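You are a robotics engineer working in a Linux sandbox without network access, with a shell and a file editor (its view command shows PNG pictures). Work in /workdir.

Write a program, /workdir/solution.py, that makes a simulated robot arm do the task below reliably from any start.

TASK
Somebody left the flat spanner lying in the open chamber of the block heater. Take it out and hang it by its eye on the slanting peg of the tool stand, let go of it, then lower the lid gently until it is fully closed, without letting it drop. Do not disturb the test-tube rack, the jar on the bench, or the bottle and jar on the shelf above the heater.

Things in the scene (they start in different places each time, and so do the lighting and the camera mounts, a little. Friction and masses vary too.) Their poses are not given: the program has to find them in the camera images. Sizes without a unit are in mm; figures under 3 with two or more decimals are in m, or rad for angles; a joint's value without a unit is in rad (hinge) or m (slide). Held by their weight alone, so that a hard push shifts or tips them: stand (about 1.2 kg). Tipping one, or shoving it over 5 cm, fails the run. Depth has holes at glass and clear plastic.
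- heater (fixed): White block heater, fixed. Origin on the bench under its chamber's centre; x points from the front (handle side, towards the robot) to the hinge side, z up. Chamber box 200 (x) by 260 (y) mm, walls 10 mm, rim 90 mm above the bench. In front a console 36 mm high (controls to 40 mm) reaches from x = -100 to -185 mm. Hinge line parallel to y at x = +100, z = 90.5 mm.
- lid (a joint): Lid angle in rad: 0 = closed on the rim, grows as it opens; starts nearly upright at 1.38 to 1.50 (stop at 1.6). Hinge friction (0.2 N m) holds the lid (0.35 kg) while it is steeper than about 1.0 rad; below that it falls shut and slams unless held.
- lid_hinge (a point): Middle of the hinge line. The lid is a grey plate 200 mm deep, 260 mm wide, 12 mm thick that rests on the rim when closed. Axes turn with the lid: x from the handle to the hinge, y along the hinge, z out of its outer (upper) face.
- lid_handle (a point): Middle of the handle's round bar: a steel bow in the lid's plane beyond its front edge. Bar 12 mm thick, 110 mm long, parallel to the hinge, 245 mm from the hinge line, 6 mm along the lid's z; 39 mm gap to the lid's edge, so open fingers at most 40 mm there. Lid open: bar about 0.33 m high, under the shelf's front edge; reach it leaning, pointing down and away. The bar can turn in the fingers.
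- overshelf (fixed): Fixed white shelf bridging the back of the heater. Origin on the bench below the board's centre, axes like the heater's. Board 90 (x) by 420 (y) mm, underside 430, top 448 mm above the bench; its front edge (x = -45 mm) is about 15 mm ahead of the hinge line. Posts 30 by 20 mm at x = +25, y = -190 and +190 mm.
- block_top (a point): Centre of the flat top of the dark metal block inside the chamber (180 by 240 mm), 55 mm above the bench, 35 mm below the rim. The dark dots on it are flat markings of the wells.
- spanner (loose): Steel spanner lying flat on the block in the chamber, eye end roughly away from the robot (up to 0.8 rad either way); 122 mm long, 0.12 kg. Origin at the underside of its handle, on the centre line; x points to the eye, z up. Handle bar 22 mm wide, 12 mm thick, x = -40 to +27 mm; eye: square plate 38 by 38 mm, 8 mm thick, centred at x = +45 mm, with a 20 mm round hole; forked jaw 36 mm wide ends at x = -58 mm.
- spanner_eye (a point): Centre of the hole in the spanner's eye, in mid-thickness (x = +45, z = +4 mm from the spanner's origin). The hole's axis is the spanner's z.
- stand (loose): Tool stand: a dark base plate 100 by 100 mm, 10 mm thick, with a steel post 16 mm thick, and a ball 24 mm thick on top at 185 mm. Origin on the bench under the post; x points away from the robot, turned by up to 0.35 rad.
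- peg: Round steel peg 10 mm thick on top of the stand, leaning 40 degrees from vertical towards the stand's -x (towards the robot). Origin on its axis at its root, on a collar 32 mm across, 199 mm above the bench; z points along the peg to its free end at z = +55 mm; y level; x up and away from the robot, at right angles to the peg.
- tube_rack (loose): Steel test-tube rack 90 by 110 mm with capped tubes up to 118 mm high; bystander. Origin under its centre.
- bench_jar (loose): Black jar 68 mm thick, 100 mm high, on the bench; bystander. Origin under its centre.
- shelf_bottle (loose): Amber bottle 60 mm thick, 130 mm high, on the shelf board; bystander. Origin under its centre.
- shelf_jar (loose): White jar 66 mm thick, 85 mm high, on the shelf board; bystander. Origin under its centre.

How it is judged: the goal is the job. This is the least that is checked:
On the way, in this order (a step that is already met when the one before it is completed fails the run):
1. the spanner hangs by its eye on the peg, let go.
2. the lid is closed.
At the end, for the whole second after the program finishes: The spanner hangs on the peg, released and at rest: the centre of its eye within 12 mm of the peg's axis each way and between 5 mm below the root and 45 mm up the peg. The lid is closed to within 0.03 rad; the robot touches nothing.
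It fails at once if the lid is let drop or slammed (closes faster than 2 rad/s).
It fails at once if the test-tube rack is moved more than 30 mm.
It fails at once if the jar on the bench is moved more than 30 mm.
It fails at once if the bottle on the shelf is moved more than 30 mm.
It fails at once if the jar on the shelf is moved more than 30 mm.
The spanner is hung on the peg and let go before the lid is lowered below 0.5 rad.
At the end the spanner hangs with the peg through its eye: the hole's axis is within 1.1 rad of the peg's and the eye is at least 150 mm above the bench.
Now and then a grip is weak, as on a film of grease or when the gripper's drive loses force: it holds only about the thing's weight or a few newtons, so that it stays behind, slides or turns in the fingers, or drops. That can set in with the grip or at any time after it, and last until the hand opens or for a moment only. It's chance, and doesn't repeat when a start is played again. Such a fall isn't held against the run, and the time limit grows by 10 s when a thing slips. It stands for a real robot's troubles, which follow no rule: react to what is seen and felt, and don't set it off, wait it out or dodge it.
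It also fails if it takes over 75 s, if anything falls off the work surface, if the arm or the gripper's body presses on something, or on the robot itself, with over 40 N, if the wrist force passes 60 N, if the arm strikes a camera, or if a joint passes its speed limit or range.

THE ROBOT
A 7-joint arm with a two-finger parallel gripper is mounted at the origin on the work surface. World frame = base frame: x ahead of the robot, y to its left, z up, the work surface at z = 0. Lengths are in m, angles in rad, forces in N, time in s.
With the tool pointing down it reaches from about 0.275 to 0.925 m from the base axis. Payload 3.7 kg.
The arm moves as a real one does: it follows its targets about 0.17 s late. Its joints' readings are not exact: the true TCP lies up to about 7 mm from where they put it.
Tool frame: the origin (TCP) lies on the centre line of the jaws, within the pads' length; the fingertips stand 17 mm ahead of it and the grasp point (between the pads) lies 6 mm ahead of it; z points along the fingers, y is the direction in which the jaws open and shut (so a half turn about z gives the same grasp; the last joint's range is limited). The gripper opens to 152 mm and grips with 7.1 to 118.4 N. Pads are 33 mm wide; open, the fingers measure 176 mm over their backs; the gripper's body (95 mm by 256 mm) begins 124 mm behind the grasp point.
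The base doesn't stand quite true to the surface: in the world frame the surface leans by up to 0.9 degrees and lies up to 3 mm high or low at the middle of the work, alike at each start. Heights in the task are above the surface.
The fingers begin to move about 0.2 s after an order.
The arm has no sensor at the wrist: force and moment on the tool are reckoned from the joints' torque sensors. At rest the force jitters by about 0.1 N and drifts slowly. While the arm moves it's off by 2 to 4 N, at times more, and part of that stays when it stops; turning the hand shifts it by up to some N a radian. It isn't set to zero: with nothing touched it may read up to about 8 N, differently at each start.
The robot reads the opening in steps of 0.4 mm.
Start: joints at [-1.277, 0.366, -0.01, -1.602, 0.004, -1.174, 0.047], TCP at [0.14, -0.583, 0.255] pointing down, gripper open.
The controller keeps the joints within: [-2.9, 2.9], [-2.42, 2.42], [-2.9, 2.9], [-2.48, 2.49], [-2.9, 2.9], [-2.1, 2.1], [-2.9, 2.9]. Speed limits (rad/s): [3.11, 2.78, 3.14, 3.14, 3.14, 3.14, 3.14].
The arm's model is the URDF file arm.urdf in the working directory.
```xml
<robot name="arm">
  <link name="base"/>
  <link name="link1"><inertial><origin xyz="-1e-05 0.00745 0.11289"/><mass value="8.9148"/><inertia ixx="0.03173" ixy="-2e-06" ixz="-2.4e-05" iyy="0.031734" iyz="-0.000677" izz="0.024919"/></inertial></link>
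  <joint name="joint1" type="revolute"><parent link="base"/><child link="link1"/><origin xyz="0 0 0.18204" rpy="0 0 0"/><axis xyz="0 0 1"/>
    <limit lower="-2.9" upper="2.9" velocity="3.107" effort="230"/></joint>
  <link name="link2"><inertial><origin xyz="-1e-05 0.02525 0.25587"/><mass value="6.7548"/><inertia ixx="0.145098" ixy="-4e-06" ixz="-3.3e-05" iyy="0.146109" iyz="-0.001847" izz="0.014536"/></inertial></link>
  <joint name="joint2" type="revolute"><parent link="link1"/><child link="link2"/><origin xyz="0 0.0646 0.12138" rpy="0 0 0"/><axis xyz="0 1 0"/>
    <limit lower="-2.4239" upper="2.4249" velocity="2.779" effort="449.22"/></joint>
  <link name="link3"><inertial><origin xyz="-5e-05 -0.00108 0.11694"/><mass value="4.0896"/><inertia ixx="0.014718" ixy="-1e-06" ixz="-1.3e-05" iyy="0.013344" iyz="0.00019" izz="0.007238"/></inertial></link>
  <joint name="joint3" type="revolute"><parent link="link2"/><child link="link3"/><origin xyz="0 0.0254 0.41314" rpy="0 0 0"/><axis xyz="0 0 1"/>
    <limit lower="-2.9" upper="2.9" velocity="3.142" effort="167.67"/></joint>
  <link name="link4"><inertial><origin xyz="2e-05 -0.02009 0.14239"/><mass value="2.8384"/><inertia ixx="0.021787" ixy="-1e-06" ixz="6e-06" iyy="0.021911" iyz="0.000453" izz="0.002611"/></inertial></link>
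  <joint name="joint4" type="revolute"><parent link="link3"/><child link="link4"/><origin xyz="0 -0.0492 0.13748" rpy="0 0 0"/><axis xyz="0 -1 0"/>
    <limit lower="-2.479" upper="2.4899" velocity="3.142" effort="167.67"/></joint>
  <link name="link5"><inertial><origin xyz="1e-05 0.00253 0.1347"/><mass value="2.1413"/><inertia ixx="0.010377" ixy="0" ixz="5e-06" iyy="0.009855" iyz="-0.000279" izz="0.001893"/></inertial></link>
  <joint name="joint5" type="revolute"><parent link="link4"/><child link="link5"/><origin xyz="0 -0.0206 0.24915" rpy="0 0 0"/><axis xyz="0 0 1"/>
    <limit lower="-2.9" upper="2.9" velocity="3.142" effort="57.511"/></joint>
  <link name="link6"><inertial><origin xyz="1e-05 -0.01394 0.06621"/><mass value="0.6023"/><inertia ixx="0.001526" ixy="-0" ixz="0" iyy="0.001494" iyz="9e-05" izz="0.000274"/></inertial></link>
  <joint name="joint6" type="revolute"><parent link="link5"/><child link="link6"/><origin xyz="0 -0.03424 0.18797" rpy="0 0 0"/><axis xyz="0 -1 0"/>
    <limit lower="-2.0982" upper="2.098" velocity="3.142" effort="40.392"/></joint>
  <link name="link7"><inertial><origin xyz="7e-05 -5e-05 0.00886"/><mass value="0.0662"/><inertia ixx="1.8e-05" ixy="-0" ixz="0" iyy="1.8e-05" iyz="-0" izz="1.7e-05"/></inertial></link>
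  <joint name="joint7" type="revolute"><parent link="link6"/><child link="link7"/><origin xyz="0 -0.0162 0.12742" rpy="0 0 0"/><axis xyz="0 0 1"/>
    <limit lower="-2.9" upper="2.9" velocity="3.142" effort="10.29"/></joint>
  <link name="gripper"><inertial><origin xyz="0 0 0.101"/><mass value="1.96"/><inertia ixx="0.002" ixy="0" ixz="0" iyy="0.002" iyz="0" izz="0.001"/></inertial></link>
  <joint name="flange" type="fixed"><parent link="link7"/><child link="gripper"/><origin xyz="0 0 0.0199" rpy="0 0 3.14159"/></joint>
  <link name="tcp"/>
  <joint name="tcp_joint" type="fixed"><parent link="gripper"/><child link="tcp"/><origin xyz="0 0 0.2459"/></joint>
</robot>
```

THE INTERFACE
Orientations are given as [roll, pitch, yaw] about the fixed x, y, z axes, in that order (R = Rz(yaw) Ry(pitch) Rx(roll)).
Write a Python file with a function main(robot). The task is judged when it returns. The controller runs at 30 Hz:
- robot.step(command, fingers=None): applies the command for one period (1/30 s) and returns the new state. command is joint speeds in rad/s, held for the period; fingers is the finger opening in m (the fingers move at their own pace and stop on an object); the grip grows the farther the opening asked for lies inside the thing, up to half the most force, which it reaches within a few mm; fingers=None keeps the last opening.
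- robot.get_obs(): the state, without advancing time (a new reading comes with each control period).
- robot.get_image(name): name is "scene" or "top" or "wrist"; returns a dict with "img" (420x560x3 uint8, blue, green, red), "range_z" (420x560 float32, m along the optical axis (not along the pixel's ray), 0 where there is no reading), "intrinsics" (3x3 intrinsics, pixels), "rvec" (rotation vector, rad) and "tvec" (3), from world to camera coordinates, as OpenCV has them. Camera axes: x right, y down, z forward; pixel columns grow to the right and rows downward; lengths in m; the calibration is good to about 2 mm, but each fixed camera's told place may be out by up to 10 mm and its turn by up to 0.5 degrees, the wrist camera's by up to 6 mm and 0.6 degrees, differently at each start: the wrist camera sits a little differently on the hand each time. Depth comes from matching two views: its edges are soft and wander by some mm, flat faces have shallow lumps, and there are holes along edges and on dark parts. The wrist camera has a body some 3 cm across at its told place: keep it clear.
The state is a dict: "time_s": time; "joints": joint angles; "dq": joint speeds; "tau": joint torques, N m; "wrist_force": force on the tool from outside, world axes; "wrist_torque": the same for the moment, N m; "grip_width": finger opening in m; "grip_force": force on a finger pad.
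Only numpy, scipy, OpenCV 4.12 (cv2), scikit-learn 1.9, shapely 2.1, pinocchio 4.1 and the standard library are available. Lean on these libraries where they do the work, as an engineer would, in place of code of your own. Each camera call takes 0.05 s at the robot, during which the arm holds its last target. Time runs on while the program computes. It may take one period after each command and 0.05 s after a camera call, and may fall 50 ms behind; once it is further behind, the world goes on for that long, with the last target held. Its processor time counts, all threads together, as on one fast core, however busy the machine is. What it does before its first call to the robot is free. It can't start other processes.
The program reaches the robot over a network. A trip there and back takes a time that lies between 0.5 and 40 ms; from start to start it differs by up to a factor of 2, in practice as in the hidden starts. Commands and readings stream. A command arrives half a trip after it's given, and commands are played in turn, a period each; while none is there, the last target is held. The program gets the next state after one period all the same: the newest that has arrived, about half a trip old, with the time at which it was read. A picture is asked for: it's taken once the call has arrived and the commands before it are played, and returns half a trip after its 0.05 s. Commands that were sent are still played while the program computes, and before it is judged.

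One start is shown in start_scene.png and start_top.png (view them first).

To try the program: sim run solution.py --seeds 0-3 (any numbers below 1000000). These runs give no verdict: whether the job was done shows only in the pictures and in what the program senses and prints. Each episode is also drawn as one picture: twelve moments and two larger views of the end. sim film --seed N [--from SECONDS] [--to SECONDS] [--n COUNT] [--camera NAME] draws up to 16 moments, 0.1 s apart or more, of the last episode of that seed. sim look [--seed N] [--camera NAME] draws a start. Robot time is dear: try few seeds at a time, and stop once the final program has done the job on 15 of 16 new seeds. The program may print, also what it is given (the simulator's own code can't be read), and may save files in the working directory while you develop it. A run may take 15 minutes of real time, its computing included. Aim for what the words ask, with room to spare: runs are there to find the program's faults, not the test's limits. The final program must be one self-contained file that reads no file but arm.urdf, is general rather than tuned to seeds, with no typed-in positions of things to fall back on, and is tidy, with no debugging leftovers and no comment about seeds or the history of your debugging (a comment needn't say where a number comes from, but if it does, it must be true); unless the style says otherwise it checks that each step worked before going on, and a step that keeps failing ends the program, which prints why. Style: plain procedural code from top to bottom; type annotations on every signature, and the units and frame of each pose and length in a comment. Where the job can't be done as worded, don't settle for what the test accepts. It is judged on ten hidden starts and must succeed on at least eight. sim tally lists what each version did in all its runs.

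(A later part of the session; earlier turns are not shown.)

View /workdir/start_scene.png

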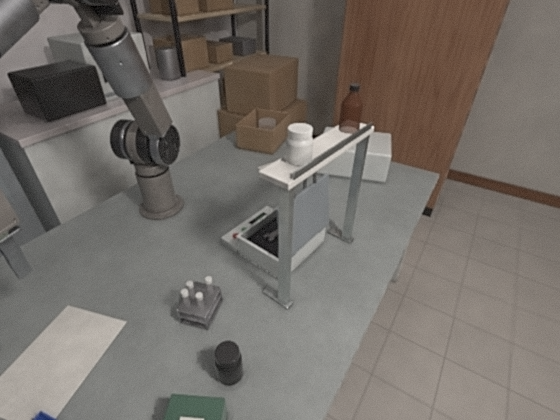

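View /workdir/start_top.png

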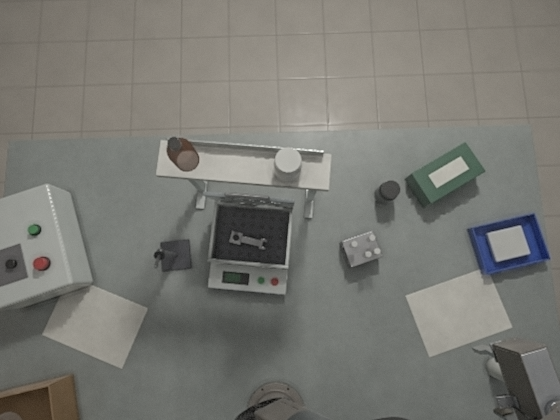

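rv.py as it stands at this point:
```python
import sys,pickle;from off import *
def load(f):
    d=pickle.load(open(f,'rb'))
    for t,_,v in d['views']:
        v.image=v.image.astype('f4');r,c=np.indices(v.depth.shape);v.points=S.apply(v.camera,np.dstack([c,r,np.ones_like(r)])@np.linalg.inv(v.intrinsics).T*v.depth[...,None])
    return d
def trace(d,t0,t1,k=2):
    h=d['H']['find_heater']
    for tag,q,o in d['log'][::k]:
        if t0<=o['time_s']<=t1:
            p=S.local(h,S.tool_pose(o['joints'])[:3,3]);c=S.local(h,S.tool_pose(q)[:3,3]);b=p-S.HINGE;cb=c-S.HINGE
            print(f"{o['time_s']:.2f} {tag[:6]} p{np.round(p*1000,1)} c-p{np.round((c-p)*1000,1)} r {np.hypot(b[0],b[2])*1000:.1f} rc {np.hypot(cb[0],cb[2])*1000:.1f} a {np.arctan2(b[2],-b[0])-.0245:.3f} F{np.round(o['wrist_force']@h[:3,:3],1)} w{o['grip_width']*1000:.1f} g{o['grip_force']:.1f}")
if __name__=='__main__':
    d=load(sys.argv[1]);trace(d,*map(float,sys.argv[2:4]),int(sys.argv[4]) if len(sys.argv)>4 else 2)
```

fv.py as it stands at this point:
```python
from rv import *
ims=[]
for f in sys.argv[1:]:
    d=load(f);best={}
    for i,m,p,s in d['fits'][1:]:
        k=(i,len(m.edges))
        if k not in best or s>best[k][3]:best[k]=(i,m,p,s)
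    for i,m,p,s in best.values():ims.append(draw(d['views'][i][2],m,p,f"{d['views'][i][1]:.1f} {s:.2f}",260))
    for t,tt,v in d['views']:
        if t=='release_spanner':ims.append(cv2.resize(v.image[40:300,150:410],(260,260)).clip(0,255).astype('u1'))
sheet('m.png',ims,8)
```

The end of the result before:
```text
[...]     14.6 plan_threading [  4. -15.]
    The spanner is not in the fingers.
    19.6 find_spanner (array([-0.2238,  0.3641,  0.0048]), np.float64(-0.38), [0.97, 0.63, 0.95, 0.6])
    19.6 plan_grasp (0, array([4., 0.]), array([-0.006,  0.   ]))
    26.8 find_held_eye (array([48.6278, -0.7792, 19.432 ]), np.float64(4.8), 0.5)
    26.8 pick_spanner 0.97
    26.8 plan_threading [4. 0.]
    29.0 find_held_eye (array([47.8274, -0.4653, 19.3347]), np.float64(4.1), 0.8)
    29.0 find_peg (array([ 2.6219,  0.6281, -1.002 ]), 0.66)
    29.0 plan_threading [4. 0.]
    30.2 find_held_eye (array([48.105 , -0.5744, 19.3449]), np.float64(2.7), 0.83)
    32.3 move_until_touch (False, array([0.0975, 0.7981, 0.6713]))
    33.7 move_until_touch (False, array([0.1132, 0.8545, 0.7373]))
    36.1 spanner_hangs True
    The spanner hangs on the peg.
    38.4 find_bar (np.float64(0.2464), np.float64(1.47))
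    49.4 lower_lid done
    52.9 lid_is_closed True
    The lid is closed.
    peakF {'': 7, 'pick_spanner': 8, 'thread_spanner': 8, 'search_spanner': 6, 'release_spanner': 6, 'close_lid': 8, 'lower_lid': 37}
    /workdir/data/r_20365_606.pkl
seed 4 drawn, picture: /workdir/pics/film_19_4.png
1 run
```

```bash
cd /workdir; python3 rv.py data/r_20365_606.pkl 40 50 6 | cut -c1-130; python3 rv.py data/r_20326_570.pkl 51 53 4;python3 rv.py data/r_20326_570.pkl 8.5 13 6; python3 fv.py data/r_20326_570.pkl data/r_20365_606.pkl
```

View /workdir/m.png

```text
40.03 close_ p[ 86.6  -5.2 333.2] c-p[-0.3  0.2 -1.1] r 243.0 rc 241.9 a 1.491 F[-1.4  2.9  1. ] w30.1 g0.0
40.23 close_ p[ 86.7  -5.1 333.2] c-p[-0.3  0.1 -1.2] r 243.1 rc 241.9 a 1.491 F[-0.9  3.   0.7] w30.1 g0.0
40.43 close_ p[ 86.7  -5.1 333.2] c-p[-0.3  0.2 -1.2] r 243.1 rc 241.9 a 1.491 F[-0.9  2.6  0.8] w16.4 g0.0
40.63 close_ p[ 86.7  -5.1 333.2] c-p[-0.3  0.1 -1.2] r 243.1 rc 241.9 a 1.491 F[-0.9  2.6  0.8] w16.0 g0.0
40.83 close_ p[ 86.7  -5.1 333.2] c-p[-0.3  0.1 -1.2] r 243.1 rc 241.9 a 1.491 F[-1.   2.7  0.8] w13.0 g0.0
41.03 lower_ p[ 86.6  -5.1 333.1] c-p[-0.5  0.1 -1.1] r 243.0 rc 241.9 a 1.491 F[-1.2  2.6 -3.3] w11.9 g3.0
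41.23 lower_ p[ 86.6  -5.  333.1] c-p[-3.2  0.  -1.3] r 243.0 rc 241.8 a 1.491 F[-0.3 -1.6 -3.5] w11.9 g3.0
41.43 lower_ p[ 86.   -5.2 332.5] c-p[-8.3  0.2 -1.3] r 242.4 rc 241.8 a 1.488 F[-1.4  3.8 18.7] w11.9 g7.1
41.63 lower_ p[ 83.2  -5.2 332.1] c-p[-6.9  0.2  0.1] r 242.2 rc 242.9 a 1.477 F[-0.5  5.  30.2] w11.9 g10.4
41.83 lower_ p[ 81.4  -5.2 332. ] c-p[-5.4  0.2  1.2] r 242.2 rc 243.9 a 1.469 F[ 0.9  6.6 25.9] w11.9 g9.2
42.03 lower_ p[ 80.3  -5.2 332. ] c-p[-5.6  0.2  2.1] r 242.3 rc 244.9 a 1.465 F[-1.8  6.8 24.4] w11.9 g8.1
42.23 lower_ p[ 78.5  -5.1 331.9] c-p[-7.2  0.2  2.6] r 242.3 rc 245.7 a 1.457 F[-0.6  7.2 20.8] w11.9 g6.6
42.43 lower_ p[ 75.   -5.1 331.6] c-p[-9.8  0.1  2.6] r 242.4 rc 246.2 a 1.443 F[-0.3  5.4 12.9] w11.9 g4.5
42.63 lower_ p[ 69.1  -4.9 331. ] c-p[-13.   -0.    1.9] r 242.4 rc 246.3 a 1.419 F[1.4 2.4 8.1] w11.9 g3.8
42.83 lower_ p[ 60.   -4.8 329.5] c-p[-15.9  -0.1   0.8] r 242.4 rc 246.3 a 1.381 F[0.7 5.  8.1] w11.9 g4.0
43.03 lower_ p[ 47.8  -4.8 326.6] c-p[-18.   -0.2  -0.2] r 241.8 rc 246.1 a 1.329 F[1.5 5.5 4.9] w11.9 g3.7
43.23 lower_ p[ 30.6  -4.8 322.6] c-p[-15.1  -0.2  -1.2] r 242.3 rc 245.9 a 1.256 F[  2.2   4.2 -11.7] w11.9 g4.3
43.43 lower_ p[ 15.2  -4.6 320.2] c-p[-13.6  -0.4  -4.9] r 244.9 rc 245.4 a 1.193 F[  4.2   0.7 -10.9] w11.9 g5.8
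43.63 lower_ p[  1.3  -4.3 315.4] c-p[-13.3  -0.7  -6.9] r 245.6 rc 245.0 a 1.133 F[ 3.3  1.4 -8.1] w11.9 g6.2
43.83 lower_ p[-11.9  -4.1 309.3] c-p[-13.3  -0.8  -8.4] r 245.8 rc 244.8 a 1.073 F[ 4.1  0.  -3. ] w11.9 g6.5
44.03 lower_ p[-25.   -3.9 302.1] c-p[-12.9  -1.   -9.4] r 245.8 rc 244.8 a 1.013 F[-0.7  2.   1.1] w11.9 g6.7
44.23 lower_ p[-38.   -3.7 293.2] c-p[-12.2  -1.2  -9.5] r 245.2 rc 244.7 a 0.949 F[ 1.2  2.9 -1.7] w11.9 g6.6
44.43 lower_ p[-50.2  -3.5 283.9] c-p[-11.7  -1.4  -9.9] r 244.9 rc 244.7 a 0.886 F[ 0.7  2.8 -1.6] w11.9 g6.5
44.63 lower_ p[-61.6  -3.4 274.6] c-p[-11.4  -1.5 -10.8] r 244.9 rc 244.8 a 0.826 F[ 2.9  5.  -1.7] w11.9 g6.6
44.83 lower_ p[-72.3  -3.4 265.7] c-p[-10.5  -1.6 -12.5] r 245.7 rc 244.7 a 0.769 F[ 9.9  4.1 -8.9] w11.9 g6.9
45.03 lower_ p[-81.7  -3.6 257.9] c-p[ -9.7  -1.4 -15.2] r 247.1 rc 244.5 a 0.720 F[11.1  6.5 -9. ] w11.9 g6.8
45.23 lower_ p[-90.4  -3.7 248.2] c-p[ -8.7  -1.3 -15.8] r 247.2 rc 244.5 a 0.667 F[ 2.2  9.3 -2.7] w11.9 g6.8
45.43 lower_ p[-98.3  -4.1 238. ] c-p[ -7.7  -0.9 -15.6] r 247.1 rc 244.6 a 0.615 F[ 2.2 12.4  0.1] w11.9 g6.8
45.63 lower_ p[-105.3   -4.3  227.9] c-p[ -6.9  -0.6 -15.3] r 247.0 rc 244.8 a 0.565 F[ 3.6 11.4 -0.1] w11.9 g6.9
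45.83 lower_ p[-111.5   -4.5  218.1] c-p[ -6.2  -0.5 -15.1] r 247.0 rc 245.0 a 0.519 F[1.8 9.  0.1] w11.9 g7.0
46.03 lower_ p[-117.    -4.4  208.6] c-p[ -5.5  -0.6 -14.9] r 247.1 rc 245.2 a 0.474 F[ 2.7  6.  -3. ] w11.9 g7.3
46.23 lower_ p[-121.9   -4.2  199.4] c-p[ -4.8  -0.7 -14.9] r 247.1 rc 245.4 a 0.432 F[ 8.5  3.1 -5. ] w11.9 g8.3
46.43 lower_ p[-126.    -4.1  190.4] c-p[ -4.1  -0.8 -15. ] r 247.1 rc 245.3 a 0.392 F[12.1 -2.  -6.7] w11.9 g9.2
46.63 lower_ p[-129.7   -4.   181.7] c-p[ -3.   -1.  -14.4] r 247.1 rc 245.1 a 0.353 F[15.6 -5.  -5.3] w11.9 g10.6
46.83 lower_ p[-132.6   -4.   173.4] c-p[ -2.3  -1.  -14.1] r 247.0 rc 244.8 a 0.318 F[11.4 -3.1 -3. ] w11.9 g10.0
47.03 lower_ p[-135.2   -3.9  165.2] c-p[ -2.   -1.  -14.2] r 246.8 rc 244.8 a 0.283 F[ 8.8 -2.4 -3.4] w11.9 g9.9
47.23 lower_ p[-137.6   -3.9  156.8] c-p[ -1.6  -1.  -13.9] r 246.6 rc 244.8 a 0.248 F[ 7.1 -1.8 -3.2] w11.9 g9.9
47.43 lower_ p[-139.5   -3.9  148.7] c-p[ -1.3  -1.1 -13.5] r 246.5 rc 244.9 a 0.214 F[ 7.7 -1.1 -1.1] w11.9 g10.3
47.63 lower_ p[-141.2   -3.9  140.7] c-p[ -0.9  -1.1 -13.1] r 246.3 rc 244.9 a 0.181 F[13.2 -1.5 -2.7] w11.9 g11.2
47.83 lower_ p[-142.5   -3.9  132.9] c-p[ -0.1  -1.1 -11.1] r 246.2 rc 244.6 a 0.149 F[20.1  1.2 -4.2] w11.9 g12.7
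48.03 lower_ p[-143.4   -3.9  126.7] c-p[ 1.1 -1.  -7.7] r 246.1 rc 243.9 a 0.123 F[24.7  1.7 -4.1] w11.9 g14.2
48.23 lower_ p[-143.7   -3.9  123.5] c-p[ 1.9 -1.  -6.5] r 245.9 rc 243.2 a 0.110 F[18.9  2.6 -4.6] w11.9 g13.4
48.43 lower_ p[-143.9   -4.   121.1] c-p[ 2.3 -1.  -7.6] r 245.8 rc 242.7 a 0.100 F[18.1  4.8 -1.6] w11.9 g12.9
48.63 lower_ p[-144.1   -4.   117.5] c-p[ 2.7 -1.  -7.5] r 245.6 rc 242.2 a 0.086 F[15.   4.5 -0.8] w11.9 g12.5
48.83 lower_ p[-144.3   -4.   113.9] c-p[ 2.9 -1.  -7.7] r 245.4 rc 241.9 a 0.071 F[13.   6.1 -1.3] w11.9 g12.3
49.03 lower_ p[-144.5   -4.   110.1] c-p[ 3.1 -1.  -7.3] r 245.3 rc 241.7 a 0.056 F[11.3  5.9 -1.2] w11.9 g12.1
49.23 lower_ p[-144.6   -4.   106.7] c-p[ 3.3 -1.  -6.7] r 245.1 rc 241.5 a 0.042 F[11.   7.  -0.1] w11.9 g12.0
49.43 lower_ p[-144.5   -4.1  104.1] c-p[-0.1  0.   0.2] r 244.9 rc 245.0 a 0.031 F[ 2.5  9.1 23.4] w11.9 g11.7
49.63 lower_ p[-144.5   -4.1  103.9] c-p[-0.1  0.1  0.5] r 244.8 rc 245.0 a 0.030 F[ 5.1  6.4 17.3] w11.9 g11.9
49.83 lower_ p[-144.6   -4.3  104.2] c-p[-0.   0.2  0.2] r 245.0 rc 245.0 a 0.032 F[1.7 1.6 1.6] w28.6 g0.0
51.12 lower_ p[-140.9    1.9  112. ] c-p[ 0.9  3.2 -5. ] r 241.9 rc 240.6 a 0.064 F[9.  4.3 1.6] w11.9 g8.7
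51.26 lower_ p[-141.3    1.9  108.8] c-p[ 1.2  3.2 -4.3] r 242.0 rc 240.4 a 0.051 F[11.7  3.9 -0.8] w11.9 g9.1
51.39 lower_ p[-141.5    1.9  106. ] c-p[ 1.7  3.2 -3.4] r 242.0 rc 240.2 a 0.039 F[13.3  5.  -2.2] w11.9 g9.7
51.52 lower_ p[-141.8    1.9  103.5] c-p[ 2.1  3.2 -2.5] r 242.1 rc 239.9 a 0.029 F[15.4  4.3 -1.7] w11.9 g10.3
51.66 lower_ p[-141.9    1.9  101.5] c-p[ 2.6  3.2 -1.6] r 242.2 rc 239.5 a 0.021 F[15.9  2.2 -3.3] w11.9 g10.5
51.79 lower_ p[-142.     1.9  100.3] c-p[ 2.9  3.1 -1.6] r 242.1 rc 239.2 a 0.016 F[14.5  1.9 -1.3] w11.9 g10.0
51.92 lower_ p[-142.     1.9   98.9] c-p[ 3.2  3.1 -1.5] r 242.1 rc 238.9 a 0.010 F[13.   0.9 -1.1] w11.9 g9.8
52.06 lower_ p[-142.1    1.9   97.6] c-p[ 3.4  3.1 -1.5] r 242.2 rc 238.7 a 0.005 F[13.   1.6 -0.3] w11.9 g9.6
52.19 lower_ p[-142.1    1.9   96.2] c-p[ 3.7  3.1 -1.3] r 242.2 rc 238.4 a -0.001 F[11.2  1.5 -1. ] w11.9 g9.5
52.33 lower_ p[-142.1    1.9   94.9] c-p[ 3.9  3.1 -1.3] r 242.2 rc 238.2 a -0.006 F[10.4  1.3 -1.7] w11.9 g9.4
52.46 lower_ p[-142.1    2.    93.9] c-p[-0.  -0.   0.2] r 242.1 rc 242.1 a -0.011 F[ 3.1 -1.1 17.2] w11.9 g9.0
52.59 lower_ p[-142.     2.    93.5] c-p[-0.1 -0.   0.5] r 242.1 rc 242.1 a -0.012 F[ 5.3 -0.3 16.5] w11.9 g8.8
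52.73 lower_ p[-142.4    2.1   93.4] c-p[ 0.3 -0.2  0.7] r 242.5 rc 242.1 a -0.013 F[-2.5  1.3 -0.4] w15.6 g0.0
52.86 lower_ p[-142.3    2.    93.4] c-p[ 0.2 -0.1  0.6] r 242.3 rc 242.1 a -0.012 F[ 1.6 -1.7  0.7] w29.0 g0.0
52.99 lower_ p[-142.3    2.1   93.4] c-p[ 0.2 -0.1  0.6] r 242.3 rc 242.1 a -0.013 F[ 0.6 -0.5  0.8] w29.8 g0.0
8.62 pick_s p[-36.1   9.7 128.4] c-p[ 8.3 -0.3 -4.3] r 141.3 rc 132.1 a 0.247 F[-0.5  0.1 -1.1] w52.5 g0.0
8.82 pick_s p[-28.9   9.3 124.5] c-p[ 1.2  0.2 -0.6] r 133.3 rc 132.0 a 0.233 F[-0.6  0.3 -0.5] w52.5 g0.0
9.02 pick_s p[-27.3   9.2 125.1] c-p[-0.4  0.3 -1.2] r 131.9 rc 132.0 a 0.241 F[-0.4  0.6 -0.3] w52.5 g0.0
9.29 pick_s p[-26.9   9.1 125.2] c-p[-0.7  0.3 -2.9] r 131.6 rc 131.5 a 0.242 F[-1.4  0.7  0.4] w52.5 g0.0
9.49 pick_s p[-25.1   9.  122.5] c-p[ -2.2   0.3 -10.6] r 129.1 rc 129.1 a 0.226 F[-1.  -0.1  1.3] w52.5 g0.0
9.69 pick_s p[-21.2   8.7 114. ] c-p[ -5.7   0.4 -14.1] r 123.5 rc 127.2 a 0.167 F[-0.8 -0.4  1.6] w52.5 g0.0
9.89 pick_s p[-24.6   9.3 100.1] c-p[ -1.9  -0.4 -12.2] r 125.0 rc 126.5 a 0.052 F[-0.2 -1.1  0.9] w52.5 g0.0
10.09 pick_s p[-25.2   9.6  87.8] c-p[-1.  -0.8 -8.7] r 125.3 rc 126.8 a -0.046 F[-0.3  0.2 -0.8] w52.5 g0.0
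10.29 pick_s p[-25.7   9.8  80. ] c-p[-0.6 -1.  -1.6] r 126.1 rc 126.8 a -0.108 F[-0.2 -1.9 -0.7] w52.5 g0.0
10.49 pick_s p[-25.3   9.8  79.3] c-p[-0.9 -1.  -0.9] r 125.8 rc 126.8 a -0.114 F[-2.5 -0.8 -0.4] w52.5 g0.0
10.69 pick_s p[-25.3   9.8  79.2] c-p[-0.9 -1.  -0.8] r 125.8 rc 126.8 a -0.114 F[-2.1 -0.6 -0.7] w52.5 g0.0
10.89 pick_s p[-25.4   9.4  79.2] c-p[-0.8 -0.6 -0.8] r 125.9 rc 126.8 a -0.114 F[-1.8 -1.3 -0.9] w29.8 g0.9
11.09 pick_s p[-25.5   8.6  79.2] c-p[-0.8  0.2 -0.8] r 126.0 rc 126.8 a -0.114 F[-0.9  0.4  2.2] w21.2 g49.3
11.29 pick_s p[-25.5   8.4  79.2] c-p[-0.8  0.4 -0.8] r 126.0 rc 126.8 a -0.114 F[-1.   0.5  2.3] w21.2 g49.7
11.49 pick_s p[-25.5   8.3  79.2] c-p[-0.7  0.5 -0.8] r 126.0 rc 126.8 a -0.114 F[-1.6 -0.  -1.6] w25.7 g0.0
11.69 pick_s p[-25.5   8.3  79.2] c-p[-0.7  0.5 -0.9] r 126.0 rc 126.8 a -0.114 F[-1.4 -0.  -1.4] w26.0 g0.0
11.89 pick_s p[-25.8   8.3  78.7] c-p[-0.5  0.5 -0.9] r 126.3 rc 126.9 a -0.118 F[-0.8  0.3 -1.8] w26.0 g0.0
12.09 pick_s p[-25.4   8.1  78.1] c-p[-0.9  0.7 -0.4] r 126.0 rc 126.9 a -0.123 F[-0.5  0.3 -1.2] w26.0 g0.0
12.29 pick_s p[-25.4   8.3  78.1] c-p[-0.9  0.5 -0.4] r 126.0 rc 126.9 a -0.123 F[-0.2  0.6 -1.2] w26.0 g0.0
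12.49 pick_s p[-26.4   8.5  77.7] c-p[0.1 0.3 0.1] r 127.0 rc 126.9 a -0.126 F[-1.   0.   1.6] w21.2 g58.6
12.69 pick_s p[-26.4   8.5  77.7] c-p[0.1 0.3 0.1] r 127.0 rc 126.9 a -0.126 F[-1.1  0.   1.5] w21.2 g58.6
12.89 pick_s p[-26.4   8.5  77.7] c-p[0.2 0.2 8. ] r 127.0 rc 126.3 a -0.126 F[-1.2 -0.2  1.4] w21.2 g58.6
```

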